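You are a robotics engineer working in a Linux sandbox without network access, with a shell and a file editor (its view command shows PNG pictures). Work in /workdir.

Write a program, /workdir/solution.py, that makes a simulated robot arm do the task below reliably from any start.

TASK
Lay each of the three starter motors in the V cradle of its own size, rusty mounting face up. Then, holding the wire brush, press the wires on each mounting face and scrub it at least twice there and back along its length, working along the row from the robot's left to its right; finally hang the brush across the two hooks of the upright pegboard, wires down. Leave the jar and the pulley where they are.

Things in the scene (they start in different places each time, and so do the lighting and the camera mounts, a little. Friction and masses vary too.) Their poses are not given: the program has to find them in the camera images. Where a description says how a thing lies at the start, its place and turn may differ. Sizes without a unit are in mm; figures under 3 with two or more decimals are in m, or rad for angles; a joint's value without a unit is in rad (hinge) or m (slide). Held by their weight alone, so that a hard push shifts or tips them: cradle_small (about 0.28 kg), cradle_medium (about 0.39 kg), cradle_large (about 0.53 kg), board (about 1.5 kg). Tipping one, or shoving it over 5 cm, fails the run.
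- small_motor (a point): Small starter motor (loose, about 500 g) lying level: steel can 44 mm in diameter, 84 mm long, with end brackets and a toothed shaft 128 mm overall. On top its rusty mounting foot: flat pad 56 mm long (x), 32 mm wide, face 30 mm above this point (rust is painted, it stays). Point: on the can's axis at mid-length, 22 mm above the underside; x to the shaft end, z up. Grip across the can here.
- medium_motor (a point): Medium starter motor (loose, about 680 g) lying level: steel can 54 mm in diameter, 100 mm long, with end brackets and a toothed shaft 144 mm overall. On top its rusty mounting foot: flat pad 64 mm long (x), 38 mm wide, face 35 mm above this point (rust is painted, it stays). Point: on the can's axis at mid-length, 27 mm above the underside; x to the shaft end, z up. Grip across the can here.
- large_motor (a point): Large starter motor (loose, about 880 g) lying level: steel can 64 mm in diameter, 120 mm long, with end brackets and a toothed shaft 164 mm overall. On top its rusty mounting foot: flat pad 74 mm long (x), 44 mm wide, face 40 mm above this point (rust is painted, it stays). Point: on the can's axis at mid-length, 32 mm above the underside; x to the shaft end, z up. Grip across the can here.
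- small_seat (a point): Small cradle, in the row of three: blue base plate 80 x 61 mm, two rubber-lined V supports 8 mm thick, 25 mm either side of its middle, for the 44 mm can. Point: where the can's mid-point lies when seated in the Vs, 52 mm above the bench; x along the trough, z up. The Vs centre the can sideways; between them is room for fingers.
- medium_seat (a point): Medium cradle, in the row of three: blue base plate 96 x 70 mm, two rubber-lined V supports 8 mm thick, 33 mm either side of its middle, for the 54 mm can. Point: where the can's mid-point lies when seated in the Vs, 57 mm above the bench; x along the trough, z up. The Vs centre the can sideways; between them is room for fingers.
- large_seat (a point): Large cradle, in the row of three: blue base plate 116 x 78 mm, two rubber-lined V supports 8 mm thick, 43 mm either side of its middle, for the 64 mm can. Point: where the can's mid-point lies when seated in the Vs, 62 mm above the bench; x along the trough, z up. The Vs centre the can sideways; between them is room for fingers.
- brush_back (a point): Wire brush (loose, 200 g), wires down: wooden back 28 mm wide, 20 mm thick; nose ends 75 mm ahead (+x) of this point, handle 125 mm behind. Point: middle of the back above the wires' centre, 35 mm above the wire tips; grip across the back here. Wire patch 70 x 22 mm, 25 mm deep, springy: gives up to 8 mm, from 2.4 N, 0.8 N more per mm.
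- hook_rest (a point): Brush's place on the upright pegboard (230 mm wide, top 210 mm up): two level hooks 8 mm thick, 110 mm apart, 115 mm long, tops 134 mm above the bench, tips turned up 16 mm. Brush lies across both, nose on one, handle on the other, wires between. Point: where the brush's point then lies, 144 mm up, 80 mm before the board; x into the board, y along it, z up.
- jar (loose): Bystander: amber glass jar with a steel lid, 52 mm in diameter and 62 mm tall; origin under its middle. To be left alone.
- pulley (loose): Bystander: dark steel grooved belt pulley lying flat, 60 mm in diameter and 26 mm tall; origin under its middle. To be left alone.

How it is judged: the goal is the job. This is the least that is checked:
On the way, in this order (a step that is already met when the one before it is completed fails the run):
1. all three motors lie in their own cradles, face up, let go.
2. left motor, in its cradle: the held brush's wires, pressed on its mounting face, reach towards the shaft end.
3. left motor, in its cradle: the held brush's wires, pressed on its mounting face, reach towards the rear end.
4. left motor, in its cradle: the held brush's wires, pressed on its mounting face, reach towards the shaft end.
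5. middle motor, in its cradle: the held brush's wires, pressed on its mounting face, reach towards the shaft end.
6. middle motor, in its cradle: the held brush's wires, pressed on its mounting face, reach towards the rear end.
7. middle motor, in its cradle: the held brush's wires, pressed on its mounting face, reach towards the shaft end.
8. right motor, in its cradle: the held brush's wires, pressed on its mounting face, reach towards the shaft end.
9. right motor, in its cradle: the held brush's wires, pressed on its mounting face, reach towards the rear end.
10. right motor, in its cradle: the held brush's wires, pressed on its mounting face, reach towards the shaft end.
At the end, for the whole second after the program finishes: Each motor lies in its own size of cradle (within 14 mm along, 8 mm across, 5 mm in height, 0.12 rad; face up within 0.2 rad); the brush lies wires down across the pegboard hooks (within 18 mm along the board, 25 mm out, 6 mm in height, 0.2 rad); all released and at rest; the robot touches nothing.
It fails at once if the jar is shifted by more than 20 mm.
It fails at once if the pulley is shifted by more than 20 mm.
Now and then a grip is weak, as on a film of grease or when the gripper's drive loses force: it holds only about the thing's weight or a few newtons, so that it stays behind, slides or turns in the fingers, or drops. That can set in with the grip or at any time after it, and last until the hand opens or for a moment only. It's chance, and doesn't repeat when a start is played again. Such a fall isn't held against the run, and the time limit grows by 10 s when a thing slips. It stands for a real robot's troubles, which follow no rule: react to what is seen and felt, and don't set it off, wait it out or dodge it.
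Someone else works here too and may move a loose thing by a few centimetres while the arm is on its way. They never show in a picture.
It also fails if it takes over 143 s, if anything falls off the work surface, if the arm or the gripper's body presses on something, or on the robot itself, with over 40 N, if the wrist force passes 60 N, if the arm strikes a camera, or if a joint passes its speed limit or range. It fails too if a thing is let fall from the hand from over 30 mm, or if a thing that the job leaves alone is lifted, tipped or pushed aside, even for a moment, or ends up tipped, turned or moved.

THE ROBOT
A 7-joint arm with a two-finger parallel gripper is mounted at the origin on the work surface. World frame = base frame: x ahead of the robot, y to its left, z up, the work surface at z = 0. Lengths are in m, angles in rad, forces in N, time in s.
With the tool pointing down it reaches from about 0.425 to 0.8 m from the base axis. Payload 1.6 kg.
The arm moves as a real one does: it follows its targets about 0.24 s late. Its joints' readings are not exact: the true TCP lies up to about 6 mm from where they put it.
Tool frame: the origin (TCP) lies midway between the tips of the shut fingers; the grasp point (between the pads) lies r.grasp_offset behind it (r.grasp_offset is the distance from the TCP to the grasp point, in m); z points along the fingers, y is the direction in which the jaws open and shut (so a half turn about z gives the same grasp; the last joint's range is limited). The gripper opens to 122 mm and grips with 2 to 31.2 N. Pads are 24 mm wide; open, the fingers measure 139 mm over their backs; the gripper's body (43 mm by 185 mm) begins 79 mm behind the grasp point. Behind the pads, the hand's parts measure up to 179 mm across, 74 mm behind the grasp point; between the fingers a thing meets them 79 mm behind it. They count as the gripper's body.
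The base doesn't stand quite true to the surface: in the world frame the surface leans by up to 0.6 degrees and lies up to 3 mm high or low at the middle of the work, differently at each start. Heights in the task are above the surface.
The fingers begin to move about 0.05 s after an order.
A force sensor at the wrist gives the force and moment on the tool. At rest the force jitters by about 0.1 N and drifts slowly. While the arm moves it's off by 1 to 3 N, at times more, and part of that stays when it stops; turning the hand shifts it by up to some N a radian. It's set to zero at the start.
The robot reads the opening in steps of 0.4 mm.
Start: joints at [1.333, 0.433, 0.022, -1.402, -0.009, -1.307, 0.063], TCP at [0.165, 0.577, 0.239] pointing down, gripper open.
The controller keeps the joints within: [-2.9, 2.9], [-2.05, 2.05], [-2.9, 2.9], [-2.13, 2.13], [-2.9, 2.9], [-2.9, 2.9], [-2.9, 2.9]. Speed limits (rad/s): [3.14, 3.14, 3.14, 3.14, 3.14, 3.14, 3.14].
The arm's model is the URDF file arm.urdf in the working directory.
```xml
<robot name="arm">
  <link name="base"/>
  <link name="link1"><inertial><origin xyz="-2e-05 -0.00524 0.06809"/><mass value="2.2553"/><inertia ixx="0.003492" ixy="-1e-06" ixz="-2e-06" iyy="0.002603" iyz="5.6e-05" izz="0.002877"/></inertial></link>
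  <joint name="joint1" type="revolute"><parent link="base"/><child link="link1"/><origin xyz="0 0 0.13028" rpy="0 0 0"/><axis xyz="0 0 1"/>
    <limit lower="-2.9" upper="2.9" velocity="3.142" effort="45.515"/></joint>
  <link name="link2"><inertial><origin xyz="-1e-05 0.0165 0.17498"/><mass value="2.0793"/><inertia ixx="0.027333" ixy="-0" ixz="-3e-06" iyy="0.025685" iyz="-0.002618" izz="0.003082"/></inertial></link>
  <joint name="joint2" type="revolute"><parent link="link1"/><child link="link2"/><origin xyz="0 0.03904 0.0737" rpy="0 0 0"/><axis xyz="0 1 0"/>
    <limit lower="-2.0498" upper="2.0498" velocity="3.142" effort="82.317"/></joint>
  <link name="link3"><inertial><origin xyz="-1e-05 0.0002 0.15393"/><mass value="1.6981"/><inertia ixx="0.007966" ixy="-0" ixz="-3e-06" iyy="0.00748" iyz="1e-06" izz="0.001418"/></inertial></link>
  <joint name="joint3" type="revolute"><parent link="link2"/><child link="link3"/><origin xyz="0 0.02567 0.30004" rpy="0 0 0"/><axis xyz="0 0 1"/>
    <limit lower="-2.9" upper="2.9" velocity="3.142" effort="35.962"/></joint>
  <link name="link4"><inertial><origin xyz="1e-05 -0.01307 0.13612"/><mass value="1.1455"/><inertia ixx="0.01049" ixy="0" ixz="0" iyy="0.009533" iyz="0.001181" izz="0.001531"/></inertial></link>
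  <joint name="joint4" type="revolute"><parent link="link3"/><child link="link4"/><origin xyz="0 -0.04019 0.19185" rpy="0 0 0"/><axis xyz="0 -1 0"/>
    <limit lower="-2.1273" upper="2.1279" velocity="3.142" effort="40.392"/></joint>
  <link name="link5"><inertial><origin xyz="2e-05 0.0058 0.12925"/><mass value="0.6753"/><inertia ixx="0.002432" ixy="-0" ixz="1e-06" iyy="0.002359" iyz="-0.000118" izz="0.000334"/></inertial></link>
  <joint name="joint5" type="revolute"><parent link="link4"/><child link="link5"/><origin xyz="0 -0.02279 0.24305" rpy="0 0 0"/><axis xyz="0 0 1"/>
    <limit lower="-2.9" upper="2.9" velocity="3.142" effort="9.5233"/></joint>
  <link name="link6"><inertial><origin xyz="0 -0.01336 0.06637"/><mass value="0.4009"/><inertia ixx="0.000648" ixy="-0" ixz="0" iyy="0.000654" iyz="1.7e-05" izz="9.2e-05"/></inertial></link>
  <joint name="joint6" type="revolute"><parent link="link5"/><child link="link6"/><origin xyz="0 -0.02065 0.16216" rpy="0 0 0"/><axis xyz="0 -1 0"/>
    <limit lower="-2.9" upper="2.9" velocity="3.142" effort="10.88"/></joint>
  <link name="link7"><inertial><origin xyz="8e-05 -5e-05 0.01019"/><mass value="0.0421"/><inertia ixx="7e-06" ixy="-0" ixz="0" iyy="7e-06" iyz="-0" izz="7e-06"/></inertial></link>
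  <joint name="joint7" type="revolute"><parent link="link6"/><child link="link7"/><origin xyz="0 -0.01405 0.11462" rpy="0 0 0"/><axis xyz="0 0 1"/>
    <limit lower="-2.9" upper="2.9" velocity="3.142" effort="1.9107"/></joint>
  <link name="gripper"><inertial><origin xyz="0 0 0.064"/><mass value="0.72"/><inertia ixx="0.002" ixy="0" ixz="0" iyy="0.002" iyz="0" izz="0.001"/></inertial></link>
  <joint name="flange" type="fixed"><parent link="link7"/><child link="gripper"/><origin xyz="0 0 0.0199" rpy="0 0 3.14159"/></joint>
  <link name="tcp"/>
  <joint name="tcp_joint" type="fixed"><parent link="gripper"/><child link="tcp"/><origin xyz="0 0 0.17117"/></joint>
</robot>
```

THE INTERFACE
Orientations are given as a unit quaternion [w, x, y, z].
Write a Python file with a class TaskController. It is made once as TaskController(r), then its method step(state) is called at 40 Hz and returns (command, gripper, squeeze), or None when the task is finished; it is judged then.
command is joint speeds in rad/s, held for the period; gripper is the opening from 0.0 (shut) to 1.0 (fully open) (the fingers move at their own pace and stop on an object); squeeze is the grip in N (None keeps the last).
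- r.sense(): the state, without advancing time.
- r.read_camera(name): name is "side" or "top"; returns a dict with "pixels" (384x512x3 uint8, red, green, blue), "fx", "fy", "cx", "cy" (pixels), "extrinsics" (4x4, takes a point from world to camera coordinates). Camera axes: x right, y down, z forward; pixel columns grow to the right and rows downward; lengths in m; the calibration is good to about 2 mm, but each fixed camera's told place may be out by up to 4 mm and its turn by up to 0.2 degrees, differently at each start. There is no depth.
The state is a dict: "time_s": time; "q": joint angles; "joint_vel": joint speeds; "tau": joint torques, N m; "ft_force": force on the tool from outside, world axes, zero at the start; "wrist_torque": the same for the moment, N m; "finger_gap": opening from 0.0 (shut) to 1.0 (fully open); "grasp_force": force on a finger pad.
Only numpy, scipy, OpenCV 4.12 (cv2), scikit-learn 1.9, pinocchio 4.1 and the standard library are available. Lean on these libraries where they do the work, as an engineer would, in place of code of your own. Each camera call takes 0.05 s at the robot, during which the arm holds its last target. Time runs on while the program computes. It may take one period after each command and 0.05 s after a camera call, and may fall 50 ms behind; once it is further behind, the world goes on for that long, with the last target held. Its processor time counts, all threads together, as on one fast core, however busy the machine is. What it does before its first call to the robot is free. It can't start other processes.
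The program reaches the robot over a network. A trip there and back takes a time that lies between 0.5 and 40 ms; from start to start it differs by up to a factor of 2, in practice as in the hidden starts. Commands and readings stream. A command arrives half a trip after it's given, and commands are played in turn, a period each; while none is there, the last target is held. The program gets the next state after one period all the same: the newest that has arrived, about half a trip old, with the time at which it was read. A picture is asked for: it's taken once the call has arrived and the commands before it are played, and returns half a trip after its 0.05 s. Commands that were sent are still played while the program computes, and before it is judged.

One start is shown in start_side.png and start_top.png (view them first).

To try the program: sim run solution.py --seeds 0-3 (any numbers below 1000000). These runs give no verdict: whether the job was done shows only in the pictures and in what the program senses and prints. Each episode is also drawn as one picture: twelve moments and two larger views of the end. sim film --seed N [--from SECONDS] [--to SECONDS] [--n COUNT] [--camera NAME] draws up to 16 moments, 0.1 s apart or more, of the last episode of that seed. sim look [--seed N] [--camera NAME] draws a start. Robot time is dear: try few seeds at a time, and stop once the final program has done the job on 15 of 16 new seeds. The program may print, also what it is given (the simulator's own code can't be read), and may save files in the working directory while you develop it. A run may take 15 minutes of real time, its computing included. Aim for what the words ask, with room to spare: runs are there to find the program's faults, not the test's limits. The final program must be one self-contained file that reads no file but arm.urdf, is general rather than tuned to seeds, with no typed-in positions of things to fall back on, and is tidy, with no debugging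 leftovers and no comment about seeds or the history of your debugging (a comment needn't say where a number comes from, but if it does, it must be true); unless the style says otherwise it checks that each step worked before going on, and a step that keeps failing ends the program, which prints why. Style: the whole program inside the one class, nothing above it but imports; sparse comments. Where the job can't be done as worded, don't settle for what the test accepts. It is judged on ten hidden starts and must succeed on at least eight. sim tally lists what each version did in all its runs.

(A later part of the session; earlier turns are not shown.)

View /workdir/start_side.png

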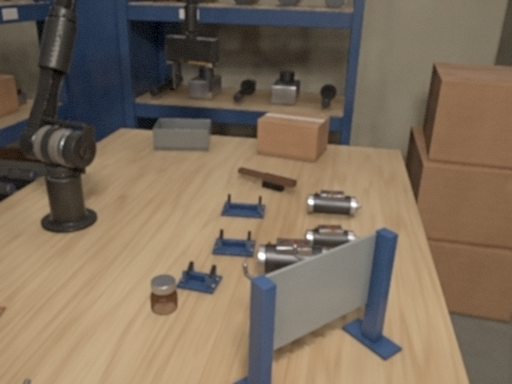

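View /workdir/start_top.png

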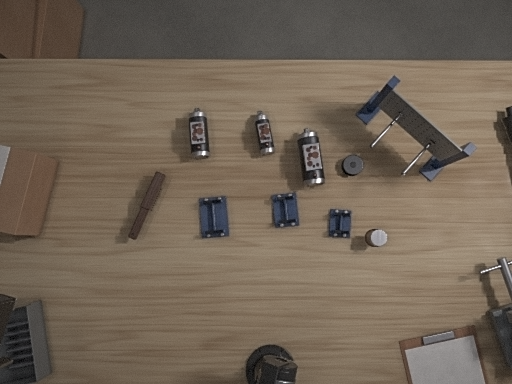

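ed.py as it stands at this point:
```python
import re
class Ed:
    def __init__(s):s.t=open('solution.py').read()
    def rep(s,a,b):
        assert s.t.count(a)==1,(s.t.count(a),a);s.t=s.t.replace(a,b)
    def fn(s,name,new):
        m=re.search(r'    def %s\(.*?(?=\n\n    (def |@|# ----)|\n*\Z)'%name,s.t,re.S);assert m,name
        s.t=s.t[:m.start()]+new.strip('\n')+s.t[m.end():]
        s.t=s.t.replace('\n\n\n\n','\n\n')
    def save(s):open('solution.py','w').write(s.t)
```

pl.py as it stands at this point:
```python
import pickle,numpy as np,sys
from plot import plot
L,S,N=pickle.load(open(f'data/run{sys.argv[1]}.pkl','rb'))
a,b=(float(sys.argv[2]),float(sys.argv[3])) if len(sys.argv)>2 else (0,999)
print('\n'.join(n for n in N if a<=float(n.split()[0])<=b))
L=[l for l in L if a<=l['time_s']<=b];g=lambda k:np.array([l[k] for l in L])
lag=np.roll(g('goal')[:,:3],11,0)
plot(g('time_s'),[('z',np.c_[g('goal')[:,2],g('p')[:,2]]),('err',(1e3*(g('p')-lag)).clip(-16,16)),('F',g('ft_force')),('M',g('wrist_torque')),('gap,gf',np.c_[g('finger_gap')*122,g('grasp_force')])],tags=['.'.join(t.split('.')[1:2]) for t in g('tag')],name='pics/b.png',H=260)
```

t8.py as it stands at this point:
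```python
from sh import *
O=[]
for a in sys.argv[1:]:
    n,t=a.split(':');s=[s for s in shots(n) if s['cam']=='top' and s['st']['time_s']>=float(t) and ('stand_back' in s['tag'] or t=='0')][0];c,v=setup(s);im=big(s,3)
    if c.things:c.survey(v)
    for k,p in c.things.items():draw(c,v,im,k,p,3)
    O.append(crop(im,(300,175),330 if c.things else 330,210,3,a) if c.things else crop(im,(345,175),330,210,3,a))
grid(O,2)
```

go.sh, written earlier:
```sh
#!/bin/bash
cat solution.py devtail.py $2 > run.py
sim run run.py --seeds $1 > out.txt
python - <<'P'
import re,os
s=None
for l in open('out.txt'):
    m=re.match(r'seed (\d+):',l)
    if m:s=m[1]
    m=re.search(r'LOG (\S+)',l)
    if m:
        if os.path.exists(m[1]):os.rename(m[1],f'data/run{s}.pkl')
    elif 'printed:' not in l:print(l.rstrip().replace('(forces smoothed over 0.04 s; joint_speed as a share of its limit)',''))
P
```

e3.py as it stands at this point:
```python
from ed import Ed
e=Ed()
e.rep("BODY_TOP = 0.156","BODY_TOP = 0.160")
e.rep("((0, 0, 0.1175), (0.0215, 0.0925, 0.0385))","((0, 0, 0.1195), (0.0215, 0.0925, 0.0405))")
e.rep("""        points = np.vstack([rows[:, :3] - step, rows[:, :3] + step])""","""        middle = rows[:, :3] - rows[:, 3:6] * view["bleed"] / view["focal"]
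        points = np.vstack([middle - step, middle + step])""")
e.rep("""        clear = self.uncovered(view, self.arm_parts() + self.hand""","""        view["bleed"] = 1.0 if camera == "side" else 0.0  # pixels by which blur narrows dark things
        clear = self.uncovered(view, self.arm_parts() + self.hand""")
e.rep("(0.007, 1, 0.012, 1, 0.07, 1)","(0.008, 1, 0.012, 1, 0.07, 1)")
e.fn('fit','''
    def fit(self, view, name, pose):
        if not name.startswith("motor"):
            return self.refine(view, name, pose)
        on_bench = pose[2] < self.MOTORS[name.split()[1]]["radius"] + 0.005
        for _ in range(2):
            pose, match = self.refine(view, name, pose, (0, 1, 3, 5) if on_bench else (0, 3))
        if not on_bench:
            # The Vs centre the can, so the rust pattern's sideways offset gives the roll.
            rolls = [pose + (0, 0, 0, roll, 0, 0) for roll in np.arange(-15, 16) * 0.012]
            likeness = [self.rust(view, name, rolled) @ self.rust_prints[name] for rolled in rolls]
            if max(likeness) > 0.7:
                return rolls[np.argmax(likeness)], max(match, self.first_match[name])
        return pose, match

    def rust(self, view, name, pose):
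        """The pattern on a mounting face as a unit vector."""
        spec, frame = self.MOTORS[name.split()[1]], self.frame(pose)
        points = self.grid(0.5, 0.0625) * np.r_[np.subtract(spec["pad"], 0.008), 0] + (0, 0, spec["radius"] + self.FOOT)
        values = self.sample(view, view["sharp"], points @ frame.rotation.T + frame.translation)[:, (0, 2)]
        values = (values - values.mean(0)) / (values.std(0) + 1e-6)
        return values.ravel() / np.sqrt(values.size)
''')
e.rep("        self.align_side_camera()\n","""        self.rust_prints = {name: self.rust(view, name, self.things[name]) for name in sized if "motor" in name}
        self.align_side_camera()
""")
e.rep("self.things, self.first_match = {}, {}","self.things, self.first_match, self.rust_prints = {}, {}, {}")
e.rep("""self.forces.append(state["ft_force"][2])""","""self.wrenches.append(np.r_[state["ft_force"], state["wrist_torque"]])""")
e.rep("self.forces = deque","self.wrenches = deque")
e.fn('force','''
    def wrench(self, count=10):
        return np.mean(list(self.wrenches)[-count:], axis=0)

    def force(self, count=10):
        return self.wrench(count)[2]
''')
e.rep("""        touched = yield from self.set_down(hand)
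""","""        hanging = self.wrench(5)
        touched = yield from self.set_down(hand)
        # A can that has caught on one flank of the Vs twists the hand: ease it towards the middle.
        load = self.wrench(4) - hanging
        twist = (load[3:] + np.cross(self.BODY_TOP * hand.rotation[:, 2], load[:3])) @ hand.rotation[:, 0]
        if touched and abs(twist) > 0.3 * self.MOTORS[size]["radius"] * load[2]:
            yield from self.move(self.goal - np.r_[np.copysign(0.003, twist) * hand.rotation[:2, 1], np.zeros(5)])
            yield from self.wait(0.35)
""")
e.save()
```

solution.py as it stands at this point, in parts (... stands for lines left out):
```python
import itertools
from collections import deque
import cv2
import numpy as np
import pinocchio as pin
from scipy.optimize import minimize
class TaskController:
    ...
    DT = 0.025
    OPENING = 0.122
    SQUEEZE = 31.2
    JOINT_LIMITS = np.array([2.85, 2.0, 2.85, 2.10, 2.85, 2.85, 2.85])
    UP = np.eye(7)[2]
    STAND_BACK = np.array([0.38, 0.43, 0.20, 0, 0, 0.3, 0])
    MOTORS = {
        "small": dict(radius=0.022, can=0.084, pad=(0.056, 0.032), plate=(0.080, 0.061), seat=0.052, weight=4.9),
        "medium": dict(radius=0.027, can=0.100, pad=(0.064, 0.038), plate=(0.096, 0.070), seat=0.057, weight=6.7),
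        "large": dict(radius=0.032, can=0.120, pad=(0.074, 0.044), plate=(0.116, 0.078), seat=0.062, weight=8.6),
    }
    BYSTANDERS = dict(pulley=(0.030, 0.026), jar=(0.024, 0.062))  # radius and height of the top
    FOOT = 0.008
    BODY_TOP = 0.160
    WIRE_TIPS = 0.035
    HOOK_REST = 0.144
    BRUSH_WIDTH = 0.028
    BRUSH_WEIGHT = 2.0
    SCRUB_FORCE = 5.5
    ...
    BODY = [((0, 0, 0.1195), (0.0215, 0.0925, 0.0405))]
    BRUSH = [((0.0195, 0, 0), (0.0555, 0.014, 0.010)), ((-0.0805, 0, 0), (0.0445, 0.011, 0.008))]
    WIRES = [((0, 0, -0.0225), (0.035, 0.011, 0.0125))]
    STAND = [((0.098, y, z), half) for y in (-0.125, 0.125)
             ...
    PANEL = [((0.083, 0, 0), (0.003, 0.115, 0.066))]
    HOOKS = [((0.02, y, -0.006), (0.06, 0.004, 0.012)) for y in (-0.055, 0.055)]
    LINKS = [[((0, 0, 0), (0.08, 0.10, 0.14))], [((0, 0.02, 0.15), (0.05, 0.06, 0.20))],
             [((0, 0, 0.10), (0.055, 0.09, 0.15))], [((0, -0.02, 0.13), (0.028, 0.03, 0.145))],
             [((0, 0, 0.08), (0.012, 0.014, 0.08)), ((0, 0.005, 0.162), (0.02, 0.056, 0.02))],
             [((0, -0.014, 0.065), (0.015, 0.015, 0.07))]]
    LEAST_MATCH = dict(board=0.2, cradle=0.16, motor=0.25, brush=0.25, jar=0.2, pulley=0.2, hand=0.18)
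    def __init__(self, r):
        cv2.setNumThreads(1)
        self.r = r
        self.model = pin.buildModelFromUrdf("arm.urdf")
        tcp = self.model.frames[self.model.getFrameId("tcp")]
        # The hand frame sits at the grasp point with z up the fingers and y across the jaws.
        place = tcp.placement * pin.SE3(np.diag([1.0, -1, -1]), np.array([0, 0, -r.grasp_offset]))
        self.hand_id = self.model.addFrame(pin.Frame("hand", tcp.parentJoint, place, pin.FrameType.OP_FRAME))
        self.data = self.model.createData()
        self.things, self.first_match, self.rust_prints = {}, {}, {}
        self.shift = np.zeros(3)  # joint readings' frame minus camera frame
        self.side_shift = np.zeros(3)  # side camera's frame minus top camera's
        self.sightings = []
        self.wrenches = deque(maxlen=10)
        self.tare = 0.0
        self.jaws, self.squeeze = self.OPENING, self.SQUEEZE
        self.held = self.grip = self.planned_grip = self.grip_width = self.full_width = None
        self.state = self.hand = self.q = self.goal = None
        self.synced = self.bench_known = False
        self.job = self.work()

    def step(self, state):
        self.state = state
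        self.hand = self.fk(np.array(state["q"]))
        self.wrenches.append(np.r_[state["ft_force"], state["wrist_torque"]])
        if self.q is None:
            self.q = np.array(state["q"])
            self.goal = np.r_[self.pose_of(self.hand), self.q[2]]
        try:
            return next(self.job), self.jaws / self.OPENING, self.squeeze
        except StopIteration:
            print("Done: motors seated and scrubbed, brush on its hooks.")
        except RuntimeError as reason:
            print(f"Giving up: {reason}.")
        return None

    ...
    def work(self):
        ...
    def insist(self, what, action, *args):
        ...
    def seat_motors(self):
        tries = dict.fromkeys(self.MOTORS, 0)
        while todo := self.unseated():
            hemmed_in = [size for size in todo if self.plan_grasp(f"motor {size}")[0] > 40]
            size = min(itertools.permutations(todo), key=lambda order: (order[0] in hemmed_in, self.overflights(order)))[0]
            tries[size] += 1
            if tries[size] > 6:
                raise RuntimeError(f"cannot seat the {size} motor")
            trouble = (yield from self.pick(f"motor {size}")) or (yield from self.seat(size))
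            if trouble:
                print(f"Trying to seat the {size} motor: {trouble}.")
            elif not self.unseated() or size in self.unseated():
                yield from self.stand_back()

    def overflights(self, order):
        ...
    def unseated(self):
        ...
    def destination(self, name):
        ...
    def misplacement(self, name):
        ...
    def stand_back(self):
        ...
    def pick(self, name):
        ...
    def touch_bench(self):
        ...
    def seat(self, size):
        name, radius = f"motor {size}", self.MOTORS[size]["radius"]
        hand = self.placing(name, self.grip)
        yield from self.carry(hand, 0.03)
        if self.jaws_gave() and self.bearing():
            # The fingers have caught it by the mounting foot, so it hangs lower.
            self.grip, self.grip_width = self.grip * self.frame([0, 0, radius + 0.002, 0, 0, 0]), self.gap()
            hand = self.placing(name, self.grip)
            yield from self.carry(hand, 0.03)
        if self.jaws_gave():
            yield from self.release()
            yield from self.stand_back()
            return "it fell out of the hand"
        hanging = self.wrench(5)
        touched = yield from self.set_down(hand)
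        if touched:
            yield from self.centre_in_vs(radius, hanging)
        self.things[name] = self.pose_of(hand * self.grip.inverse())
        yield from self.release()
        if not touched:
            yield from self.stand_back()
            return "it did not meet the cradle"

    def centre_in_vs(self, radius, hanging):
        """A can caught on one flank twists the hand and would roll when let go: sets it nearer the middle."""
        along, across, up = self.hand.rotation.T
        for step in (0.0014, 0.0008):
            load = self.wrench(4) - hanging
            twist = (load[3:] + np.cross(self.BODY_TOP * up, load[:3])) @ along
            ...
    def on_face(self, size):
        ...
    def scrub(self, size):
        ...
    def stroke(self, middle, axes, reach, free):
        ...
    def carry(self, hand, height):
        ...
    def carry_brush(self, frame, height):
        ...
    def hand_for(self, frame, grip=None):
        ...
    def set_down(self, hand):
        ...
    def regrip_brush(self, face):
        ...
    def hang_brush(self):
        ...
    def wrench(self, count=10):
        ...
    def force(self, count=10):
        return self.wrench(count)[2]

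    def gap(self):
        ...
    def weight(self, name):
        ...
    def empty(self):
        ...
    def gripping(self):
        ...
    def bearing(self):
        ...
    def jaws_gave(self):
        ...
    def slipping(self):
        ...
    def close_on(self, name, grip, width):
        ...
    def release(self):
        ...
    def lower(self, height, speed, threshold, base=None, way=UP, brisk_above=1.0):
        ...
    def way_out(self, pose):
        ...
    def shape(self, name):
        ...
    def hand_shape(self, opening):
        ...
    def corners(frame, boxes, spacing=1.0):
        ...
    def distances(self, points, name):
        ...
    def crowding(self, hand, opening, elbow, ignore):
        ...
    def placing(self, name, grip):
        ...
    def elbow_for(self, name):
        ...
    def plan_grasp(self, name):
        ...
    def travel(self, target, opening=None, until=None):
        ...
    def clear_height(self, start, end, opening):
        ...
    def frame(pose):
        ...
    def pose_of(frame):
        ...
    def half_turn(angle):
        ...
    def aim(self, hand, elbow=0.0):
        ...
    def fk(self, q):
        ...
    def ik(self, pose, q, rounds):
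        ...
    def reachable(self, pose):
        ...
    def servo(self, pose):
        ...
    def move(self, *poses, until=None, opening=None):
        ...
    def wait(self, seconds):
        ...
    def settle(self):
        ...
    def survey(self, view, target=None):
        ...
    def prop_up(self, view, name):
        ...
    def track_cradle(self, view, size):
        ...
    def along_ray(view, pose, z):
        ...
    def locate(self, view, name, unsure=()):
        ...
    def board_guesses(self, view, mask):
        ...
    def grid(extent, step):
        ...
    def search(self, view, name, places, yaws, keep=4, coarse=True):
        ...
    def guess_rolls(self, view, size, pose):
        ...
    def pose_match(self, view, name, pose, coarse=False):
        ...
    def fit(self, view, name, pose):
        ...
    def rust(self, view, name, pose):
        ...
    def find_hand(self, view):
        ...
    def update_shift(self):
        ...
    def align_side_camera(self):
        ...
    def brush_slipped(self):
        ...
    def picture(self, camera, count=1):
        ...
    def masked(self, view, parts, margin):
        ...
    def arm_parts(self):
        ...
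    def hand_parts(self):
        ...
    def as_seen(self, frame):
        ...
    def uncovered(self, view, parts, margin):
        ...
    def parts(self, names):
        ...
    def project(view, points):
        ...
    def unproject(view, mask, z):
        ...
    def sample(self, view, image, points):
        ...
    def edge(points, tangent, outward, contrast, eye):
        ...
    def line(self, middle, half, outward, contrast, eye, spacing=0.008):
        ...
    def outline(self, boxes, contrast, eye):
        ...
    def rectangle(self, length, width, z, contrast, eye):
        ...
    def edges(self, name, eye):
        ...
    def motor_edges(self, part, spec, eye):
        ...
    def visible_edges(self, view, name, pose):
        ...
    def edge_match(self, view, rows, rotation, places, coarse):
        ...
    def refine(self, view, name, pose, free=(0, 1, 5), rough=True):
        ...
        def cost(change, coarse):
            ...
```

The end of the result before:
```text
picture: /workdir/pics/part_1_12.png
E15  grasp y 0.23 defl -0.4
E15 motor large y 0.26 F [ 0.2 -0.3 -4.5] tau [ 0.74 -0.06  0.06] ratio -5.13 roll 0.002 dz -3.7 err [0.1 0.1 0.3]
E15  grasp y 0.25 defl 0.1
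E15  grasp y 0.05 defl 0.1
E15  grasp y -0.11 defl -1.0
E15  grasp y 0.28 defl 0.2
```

```bash
cd /workdir; cat > e10.py <<'E'
from ed import Ed
e=Ed()
e.rep("""            size = min(itertools.permutations(todo), key=lambda order: (order[0] in hemmed_in, self.overflights(order)))[0]
""","""            size, *_ = min(itertools.permutations(todo),
                           key=lambda order: (order[0] in hemmed_in, not 0 < tries[order[0]] < 4, self.overflights(order)))
""")
e.save()
E
python e10.py; cat >> inj.py <<'E'
def scrub(s,size):
    raise RuntimeError('HARNESS stop after seating');yield
TaskController.scrub=scrub
E
./go.sh 12 inj.py; cp data/run12.pkl data/runE12.pkl; python pl.py 12 15 75 | grep -v 'inhand'; python t8.py 12:14 12:25 12:35 12:48
```

View /workdir/pics/a.png

View /workdir/pics/b.png

```text
seed 12: ran (89.68 s, 5.59 s of it while the program computed)
  peaks : {'wrist_N': 10.0, 'joint_speed': 0.62}
    plan []
    Trying to seat the small motor: TIPPED.
    Giving up: HARNESS stop after seating.
    motor large [2.005 0.    0.    0.033 0.    0.   ]
    motor medium [ 4.014  0.     0.    -0.01   0.     0.   ]
    motor small [ 1.477  0.     0.    -0.111 -0.     0.   ]
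    brush [ 519.382  511.302 -109.       0.       0.      -0.887]
seed 12 drawn, picture: /workdir/pics/film_36_12.png
1 run
16.5 locate motor small True [0.582 0.232 0.022 1.732 0.    0.043] moved 35.4
16.5 grasp motor small 18.4 [ 0.     0.     0.004 -1.571  0.    -0.05 ] [0.052 0.074] 0.20s
18.9 shift [ 1.6 -4.2  5.6] pick.settle 0.32
18.9 locate motor small True [0.582 0.231 0.022 1.678 0.    0.038] moved 0.4
18.9 grasp motor small 10.1 [ 0.     0.     0.004 -1.571  0.    -0.05 ] [0.052 0.074] 0.12s
26.2 shift [ 0.3 -4.3  5.6] seat.seat.carry.settle 0.20
31.0 grasp motor small 10.6 [ 0.     0.     0.004 -1.571  0.    -0.05 ] [0.052 0.074] 0.20s
33.3 shift [-0.2 -4.1  5.6] pick.settle 0.40
33.3 grasp motor small 10.6 [ 0.     0.     0.004 -1.571  0.    -0.05 ] [0.052 0.074] 0.22s
39.5 shift [ 0.3 -4.2  5.6] seat.seat.carry.settle 0.23
44.2 locate motor small True [ 0.455 -0.103  0.022 -0.     0.    -0.077] moved 31.7
44.2 grasp motor small 3.3 [ 0.     0.     0.    -0.101  0.149 -0.015] [0.044 0.066] 0.08s
46.8 shift [-0.1 -4.1  5.6] pick.settle 0.40
46.8 grasp motor small 3.3 [ 0.     0.     0.    -0.101  0.149 -0.015] [0.044 0.066] 0.08s
52.6 shift [ 0.  -4.2  5.6] seat.seat.carry.settle 0.45
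60.2 shift [ 1.1 -4.3  5.6] pick.settle 0.34
60.2 locate motor medium True [0.629 0.106 0.027 0.    0.    0.077] moved 0.2
67.0 shift [-0.  -4.4  5.6] seat.seat.carry.settle 0.27
74.9 shift [ 0.3 -4.1  5.6] pick.settle 0.39
74.9 locate motor large True [ 0.641 -0.06   0.032 -0.     0.    -0.235] moved 0.4
```

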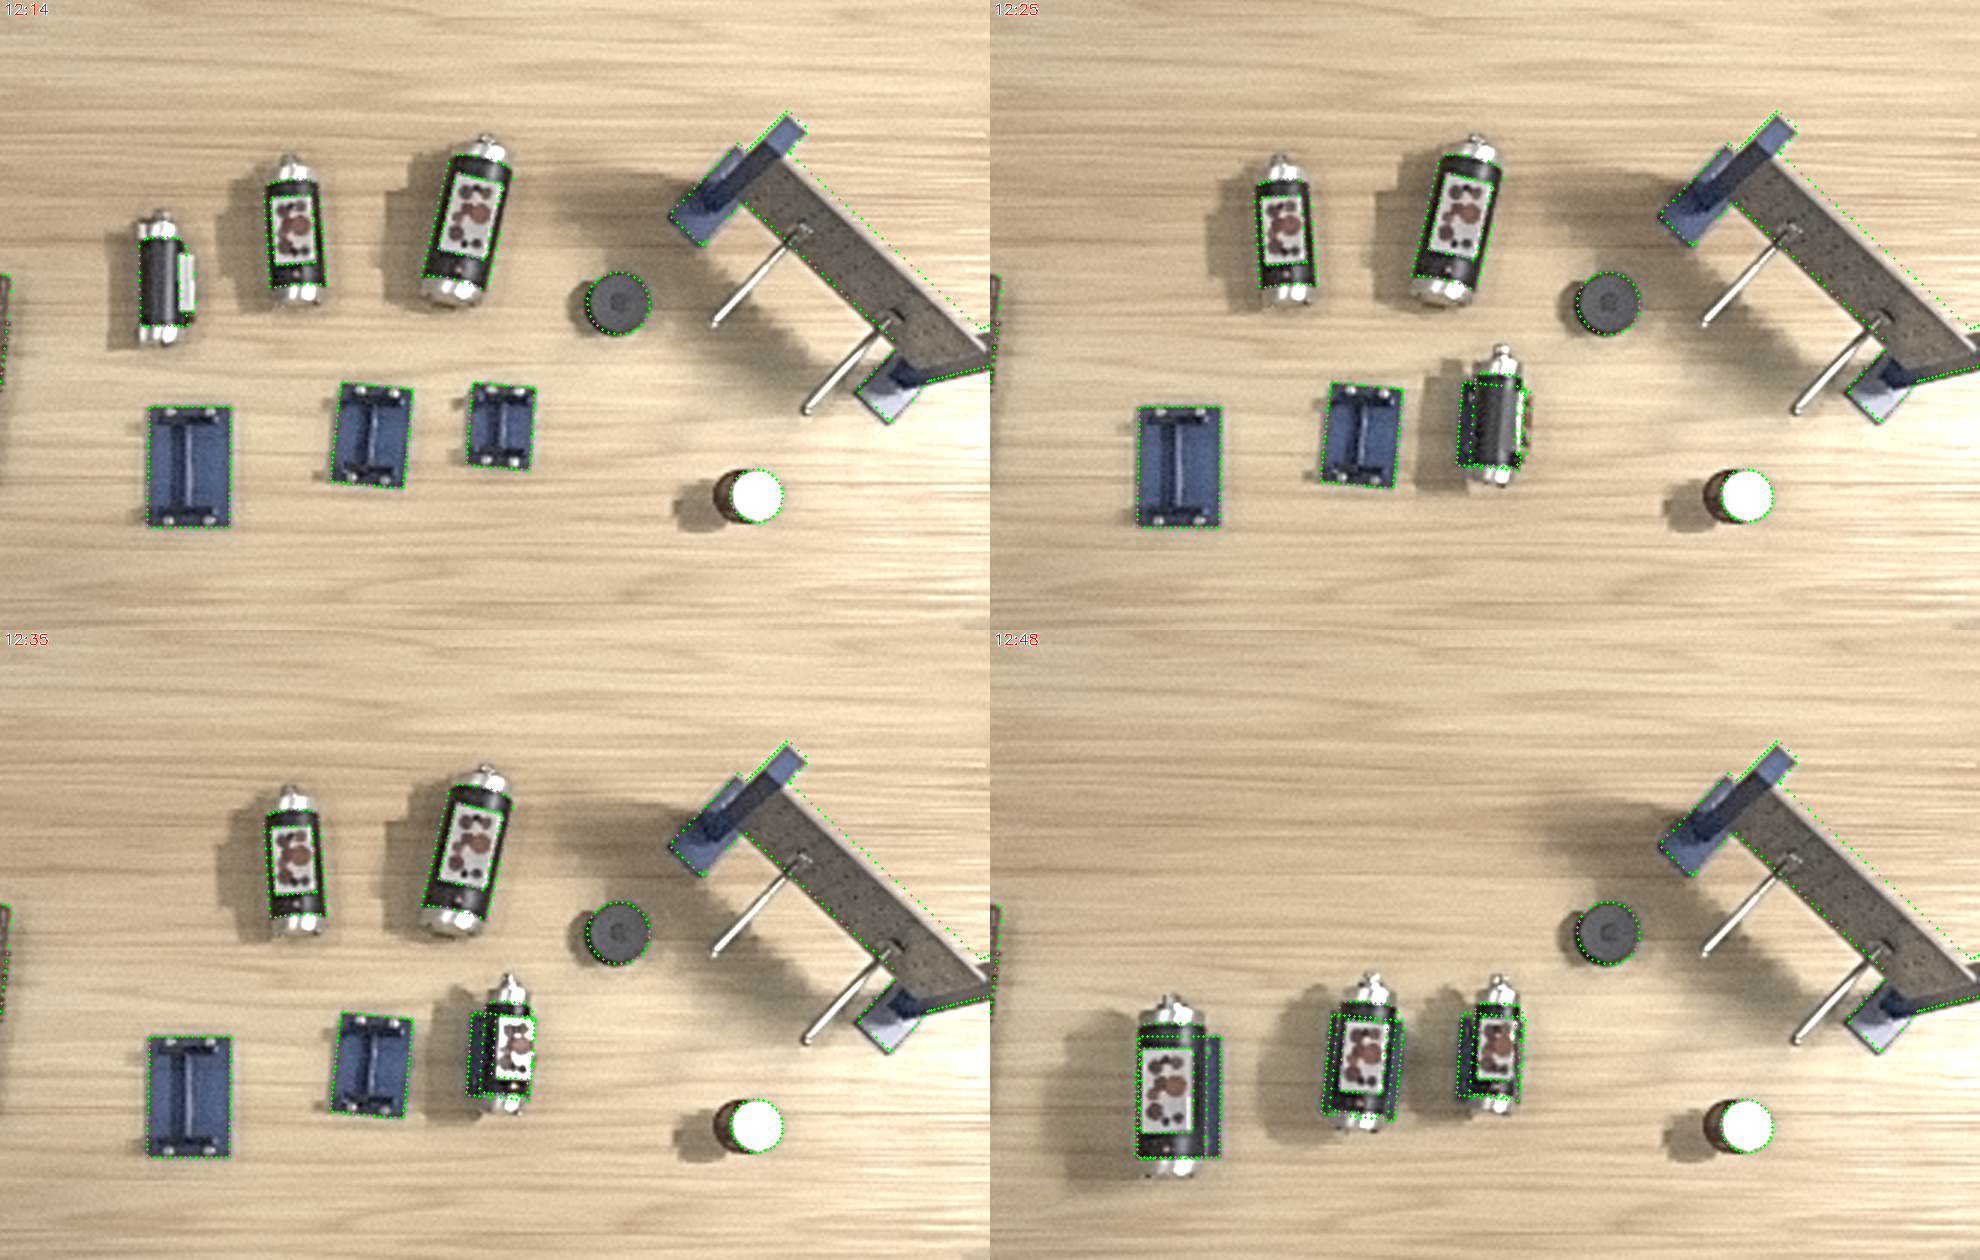

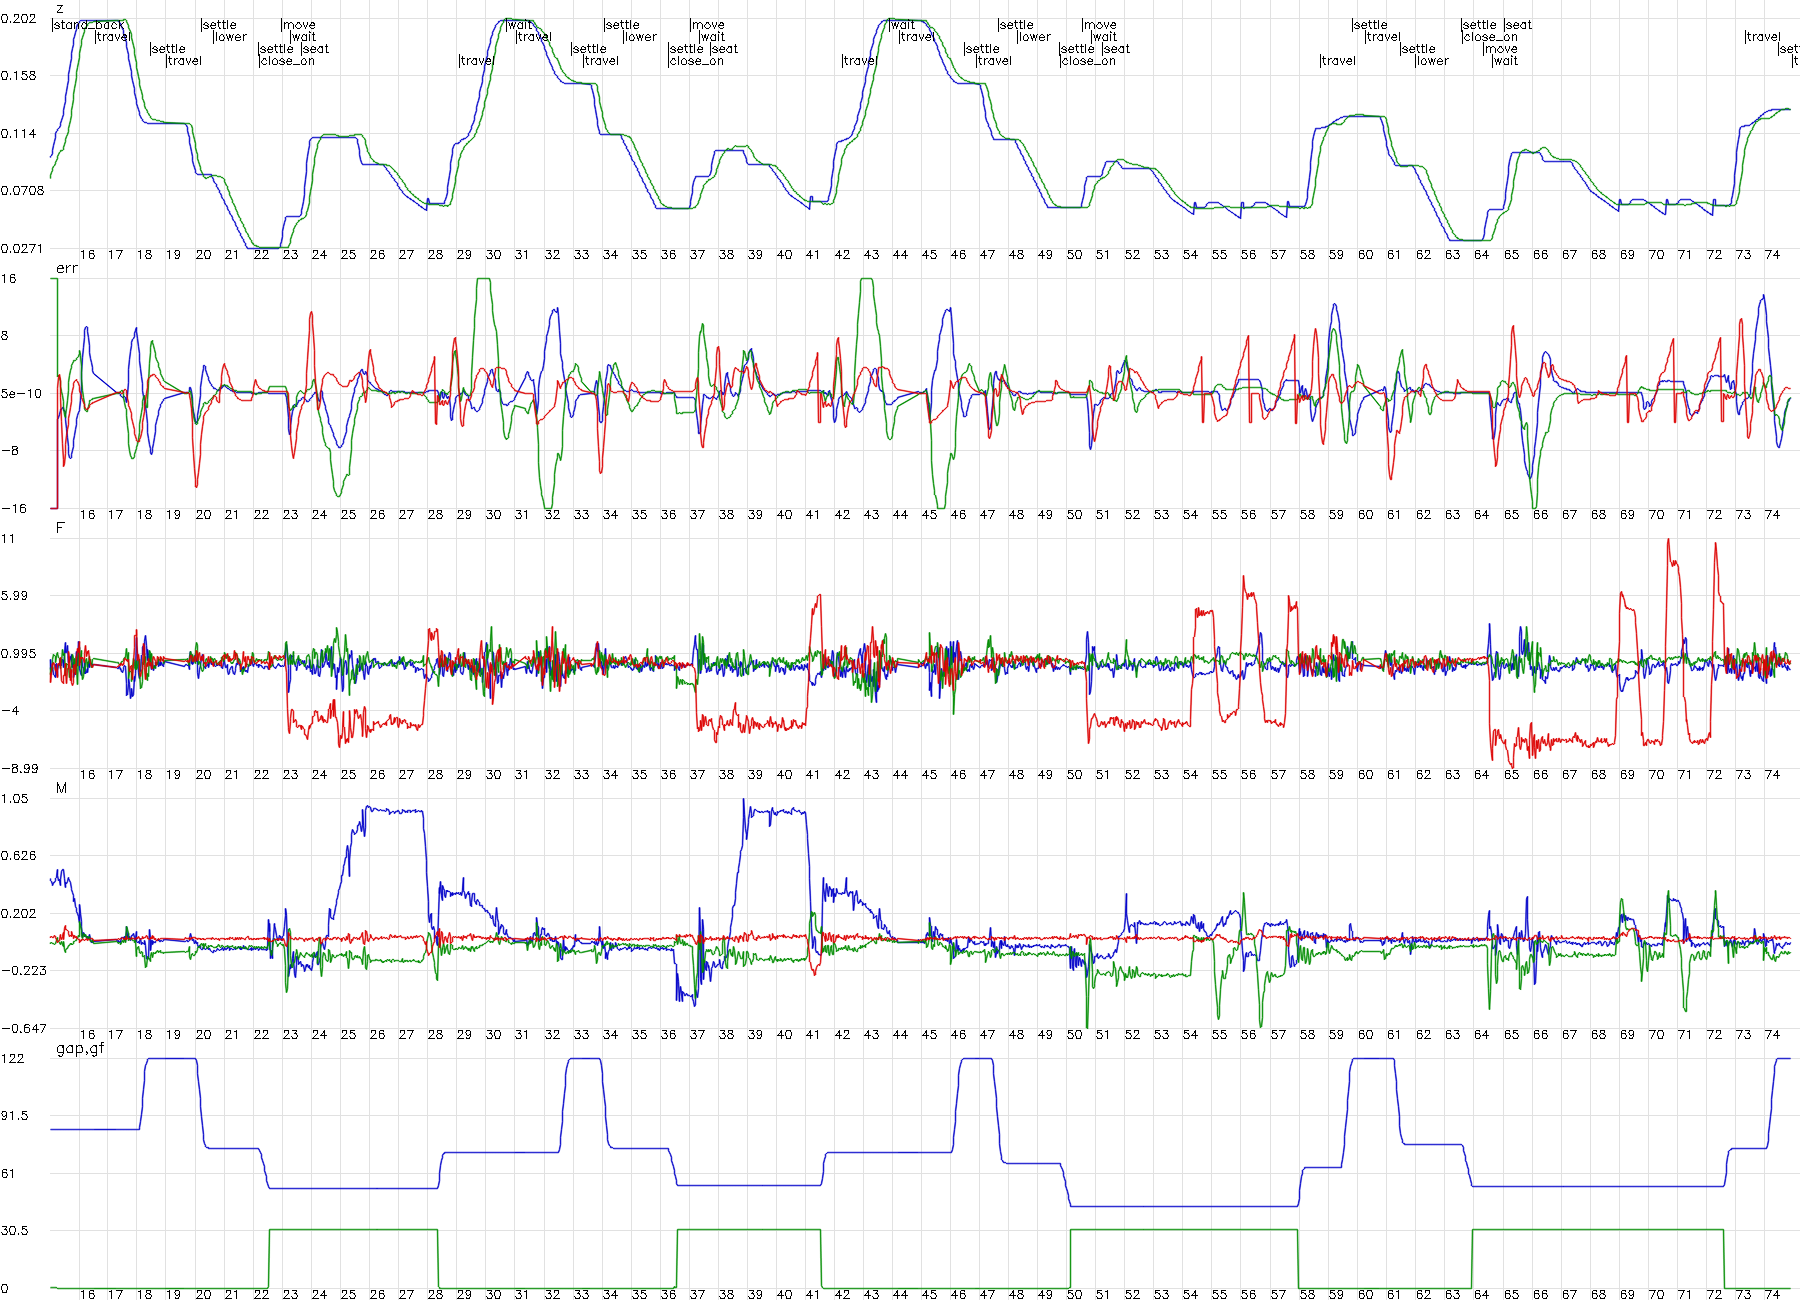

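```bash
cd /workdir; cat > e11.py <<'E'
from ed import Ed
e=Ed()
e.fn('centre_in_vs','');e.fn('wrench','')
e.rep("""        hanging = self.wrench(5)
""","");e.rep("""        if touched:
            yield from self.centre_in_vs(radius, hanging)
""","")
e.rep("return self.wrench(count)[2]","return np.mean(list(self.forces)[-count:])")
e.rep("""self.wrenches.append(np.r_[state["ft_force"], state["wrist_torque"]])""","""self.forces.append(state["ft_force"][2])""")
e.rep("self.wrenches = deque","self.forces = deque")
e.save()
E
python e11.py; cp inj0.py inj.py; cat >> inj.py <<'E'
PLAN=lambda g:[(int(g.integers(1,4)),round(g.uniform(1.3,2.2),1),2,float(g.choice([.1,99]))),('b',float(g.choice([1.5,8,13,31,32.5])),2,99)]
E
./go.sh 16,19,35,41 inj.py; for s in 16 19 35 41; do cp data/run$s.pkl data/runF$s.pkl; echo == $s; python pl.py $s | grep -v 'shift\|moved 0\.'; done
```

```text
seed 16: ran (102.47 s, 5.03 s of it while the program computed)
  peaks : {'wrist_N': 8.6, 'joint_speed': 0.58}; upsets: ['starter_small was moved 20 mm at 3.3 s']
    plan [(3, 1.8, 2, 99.0), ('b', 13.0, 2, 99)]
    Trying to seat the large motor: the grip is wrong or weak.
    inject 66.6 brush scrub.carry_brush.carry.travel.move
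    Trying to scrub the medium motor: the brush gave way in the fingers.
    Done: motors seated and scrubbed, brush on its hooks.
    motor large [ 0.8    0.     0.    -0.048  0.     0.   ]
    motor medium [-1.494  0.     0.     0.027  0.     0.   ]
    motor small [ 0.255  0.     0.    -0.01  -0.     0.   ]
    brush [ 0.041  1.242  0.     0.    -0.     0.011]
seed 19: ran (120.65 s, 5.67 s of it while the program computed)
  peaks : {'wrist_N': 9.34, 'joint_speed': 0.61}
    plan [(3, 1.6, 2, 0.1), ('b', 8.0, 2, 99)]
    inject 36.7 motor small seat.carry.travel.move
    Trying to seat the small motor: it fell out of the hand.
    inject 77.9 brush scrub.stroke
    Trying to scrub the small motor: the brush gave way in the fingers.
    Done: motors seated and scrubbed, brush on its hooks.
    motor large [-1.53   0.     0.     0.013  0.     0.   ]
    motor medium [-0.032  0.     0.     0.089 -0.     0.   ]
    motor small [ 0.08   0.     0.     0.079 -0.     0.   ]
    brush [ 3.428  3.687  0.     0.    -0.     0.008]
seed 35: ran (139.98 s, 6.33 s of it while the program computed)
  peaks : {'wrist_N': 12.34, 'joint_speed': 0.6}; upsets: ['starter_small was moved 22 mm at 3.6 s']
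    plan [(3, 1.4, 2, 0.1), ('b', 1.5, 2, 99)]
    Trying to seat the small motor: it is not where it was.
    Trying to seat the medium motor: it slipped on lifting.
    Trying to seat the large motor: the grip is wrong or weak.
    inject 90.9 brush scrub.carry_brush.carry.travel.move
    Trying to scrub the medium motor: the brush gave way in the fingers.
    Done: motors seated and scrubbed, brush on its hooks.
    motor large [ 3.176 -0.     0.     0.014  0.     0.   ]
    motor medium [-0.102 -0.     0.     0.029  0.     0.   ]
    motor small [ 0.484 -0.     0.     0.052  0.     0.   ]
    brush [ 3.356  3.022  0.     0.    -0.     0.007]
seed 41: ran (105.44 s, 7.05 s of it while the program computed)
  peaks : {'wrist_N': 20.5, 'joint_speed': 0.61}; upsets: ['starter_small was moved 15 mm at 3.1 s']
    plan [(2, 1.4, 2, 0.1), ('b', 31.0, 2, 99)]
    Trying to seat the small motor: it has moved.
    inject 25.4 motor large seat.carry.travel.move
    Trying to seat the large motor: it fell out of the hand.
    Trying to seat the medium motor: it slipped on lifting.
    inject 96.1 brush scrub.move
    Done: motors seated and scrubbed, brush on its hooks.
    motor large [ 0.985  0.     0.    -0.026 -0.     0.   ]
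    motor medium [ 0.186 -0.     0.    -0.038 -0.     0.   ]
    motor small [ 1.093 -0.     0.    -0.014 -0.     0.   ]
    brush [-0.474  2.051  0.     0.    -0.     0.002]
seed 16 drawn, picture: /workdir/pics/film_40_16.png
seed 19 drawn, picture: /workdir/pics/film_40_19.png
seed 35 drawn, picture: /workdir/pics/film_40_35.png
seed 41 drawn, picture: /workdir/pics/film_40_41.png
4 run
== 16
0.0 side [ 3.  0. -1.] 0.43609888880254866
5.7 locate motor small True [0.653 0.093 0.022 0.    0.    0.081] moved 19.9
49.9 locate brush True [0.481 0.377 0.035 0.    0.    0.22 ] moved 1.5
56.2 inhand False [-0.5  3.  -8.1] 0.5 0.5
65.2 inhand False [-0.5  2.8 -2.8] 0.54 0.54
67.1 inhand False [ 0.3 -0.5 32.5] 0.47 0.46
71.8 inhand False [-0.9  8.1 -5. ] 0.5 0.52
72.2 inhand False [-1.   7.2  2.8] 0.5 0.5
74.6 inhand False [-0.7  1.1 28.9] 0.44 0.47
83.1 inhand False [-1.9  0.2 25.9] 0.46 0.48
84.7 inhand False [ -0.4   4.3 -30.5] 0.54 0.54
92.7 inhand False [ -0.9   3.  -14.4] 0.5 0.5
94.9 inhand False [  1.4   0.3 -20.2] 0.47 0.48
== 19
0.0 side [-5.  0. -3.] 0.4753592267557748
40.3 locate motor small True [ 0.492  0.018  0.022  0.     0.    -0.019] moved 189.9
40.3 locate brush True [ 0.383  0.259  0.035  0.     0.    -0.193] moved 1.1
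40.3 grasp motor small 2.3 [0.    0.    0.    0.1   0.05  0.005] [0.044 0.066] 0.04s
43.2 locate brush True [ 0.384  0.258  0.035  0.     0.    -0.196] moved 1.0
43.2 grasp motor small 2.3 [0.    0.    0.    0.1   0.05  0.005] [0.044 0.066] 0.04s
53.2 grasp motor small 1.9 [0.   0.   0.   0.   0.05 0.  ] [0.044 0.066] 0.02s
55.1 grasp motor small 1.9 [0.   0.   0.   0.   0.05 0.  ] [0.044 0.066] 0.02s
65.2 locate brush True [ 0.383  0.259  0.035  0.     0.    -0.196] moved 1.1
66.7 grasp brush 8.9 [-0.008  0.     0.007  0.     0.15   0.   ] [0.028 0.05 ] 0.05s
72.3 inhand False [  1.3   3.  -18. ] 0.41 0.41
81.2 inhand False [  0.6   7.3 -17. ] 0.51 0.51
83.0 inhand False [ 3.1  5.7 12.1] 0.52 0.52
89.8 inhand False [ 2.9 11.7 -6.7] 0.46 0.46
90.2 inhand False [ 2.6 11.7 -8.5] 0.46 0.46
92.5 inhand False [ 1.6  0.  50.5] 0.51 0.51
100.3 inhand False [ 2.5  1.4 30.2] 0.46 0.46
102.2 inhand False [ 1.8 -1.4 60.6] 0.46 0.46
110.5 inhand False [ 2.3  1.9 14.3] 0.45 0.45
113.0 inhand False [ 4.4 -4.4 48.4] 0.48 0.5
== 35
0.0 side [-1.  0. -5.] 0.38803172309432904
0.0 grasp motor medium 2.6 [ 0.     0.     0.    -0.111  0.448 -0.048] [0.054 0.076] 0.06s
8.1 locate motor small True [ 0.685 -0.007  0.022  0.     0.    -0.237] moved 22.7
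8.1 grasp motor medium 2.6 [ 0.     0.     0.    -0.111  0.448 -0.048] [0.054 0.076] 0.06s
22.3 grasp motor medium 2.6 [ 0.     0.     0.    -0.111  0.448 -0.048] [0.054 0.076] 0.06s
34.0 grasp motor medium 2.6 [ 0.     0.     0.    -0.111  0.448 -0.048] [0.054 0.076] 0.06s
36.0 grasp motor medium 2.6 [ 0.     0.     0.    -0.111  0.448 -0.048] [0.054 0.076] 0.06s
42.2 grasp motor medium 2.6 [ 0.     0.     0.    -0.111  0.448 -0.048] [0.054 0.076] 0.07s
44.0 locate motor medium True [ 0.678 -0.153  0.027  0.     0.     0.095] moved 3.4
44.0 grasp motor medium 2.1 [ 0.     0.     0.    -0.105  0.298 -0.031] [0.054 0.076] 0.04s
54.4 grasp motor large 1.6 [0.   0.   0.   0.   0.15 0.  ] [0.064 0.086] 0.03s
55.7 grasp motor large 1.6 [0.   0.   0.   0.   0.15 0.  ] [0.064 0.086] 0.03s
65.6 grasp motor large 14.6 [0.  0.  0.  0.  0.6 0. ] [0.064 0.086] 0.20s
68.1 grasp motor large 14.6 [0.  0.  0.  0.  0.6 0. ] [0.064 0.086] 0.20s
72.7 grasp motor large 14.6 [0.  0.  0.  0.  0.6 0. ] [0.064 0.086] 0.20s
74.0 grasp motor large 14.6 [0.  0.  0.  0.  0.6 0. ] [0.064 0.086] 0.20s
92.0 inhand False [ 1.1  4.5 11.9] 0.57 0.57
98.5 inhand False [ 1.7  9.8 -1.9] 0.58 0.58
98.9 inhand False [ 1.1 10.   1. ] 0.58 0.59
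101.2 inhand False [ 1.6  1.5 19. ] 0.58 0.58
109.6 inhand False [ 1.4  0.9 14.5] 0.58 0.58
111.7 inhand False [ 0.6 -0.1 28.5] 0.53 0.55
120.5 inhand False [ 0.4  0.1 25.3] 0.5 0.51
122.2 inhand False [ 1.2  0.4 33.5] 0.5 0.5
130.2 inhand False [ 0.6 -0.1 33.8] 0.49 0.51
132.5 inhand False [-2.4 -1.5 14.3] 0.44 0.45
== 41
0.0 side [ 4.  0. -3.] 0.3723362784688933
5.2 locate motor small True [ 0.574  0.032  0.022 -0.     0.     0.211] moved 14.9
5.2 grasp motor small 20.2 [0.   0.   0.   0.   0.05 0.  ] [0.044 0.052] 0.27s
6.7 grasp motor small 21.5 [0.   0.   0.   0.   0.05 0.  ] [0.044 0.052] 0.28s
29.0 locate motor large True [0.575 0.211 0.032 0.    0.    0.22 ] moved 79.4
49.2 locate motor medium True [ 0.638 -0.038  0.027 -0.     0.    -0.118] moved 1.9
61.9 locate brush True [ 0.383  0.369  0.035  0.     0.    -0.233] moved 2.0
67.5 inhand False [ -2.2   1.7 -10.4] 0.47 0.47
75.8 inhand False [ -1.9   1.8 -12.6] 0.53 0.53
77.7 inhand False [ -1.3   2.1 -10.8] 0.51 0.51
86.4 inhand False [ -1.1   3.1 -20.8] 0.46 0.47
88.2 inhand False [-0.5  2.  -6.6] 0.43 0.43
95.8 inhand False [ -1.4   4.6 -36.2] 0.41 0.41
98.1 inhand False [0.4 1.6 3.8] 0.37 0.35
103.7 locate brush True [ 0.507 -0.278  0.144  0.     0.     0.831] moved 2.1
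103.7 locate pulley True [ 0.438 -0.28   0.026  0.     0.     0.008] moved 106.7
```

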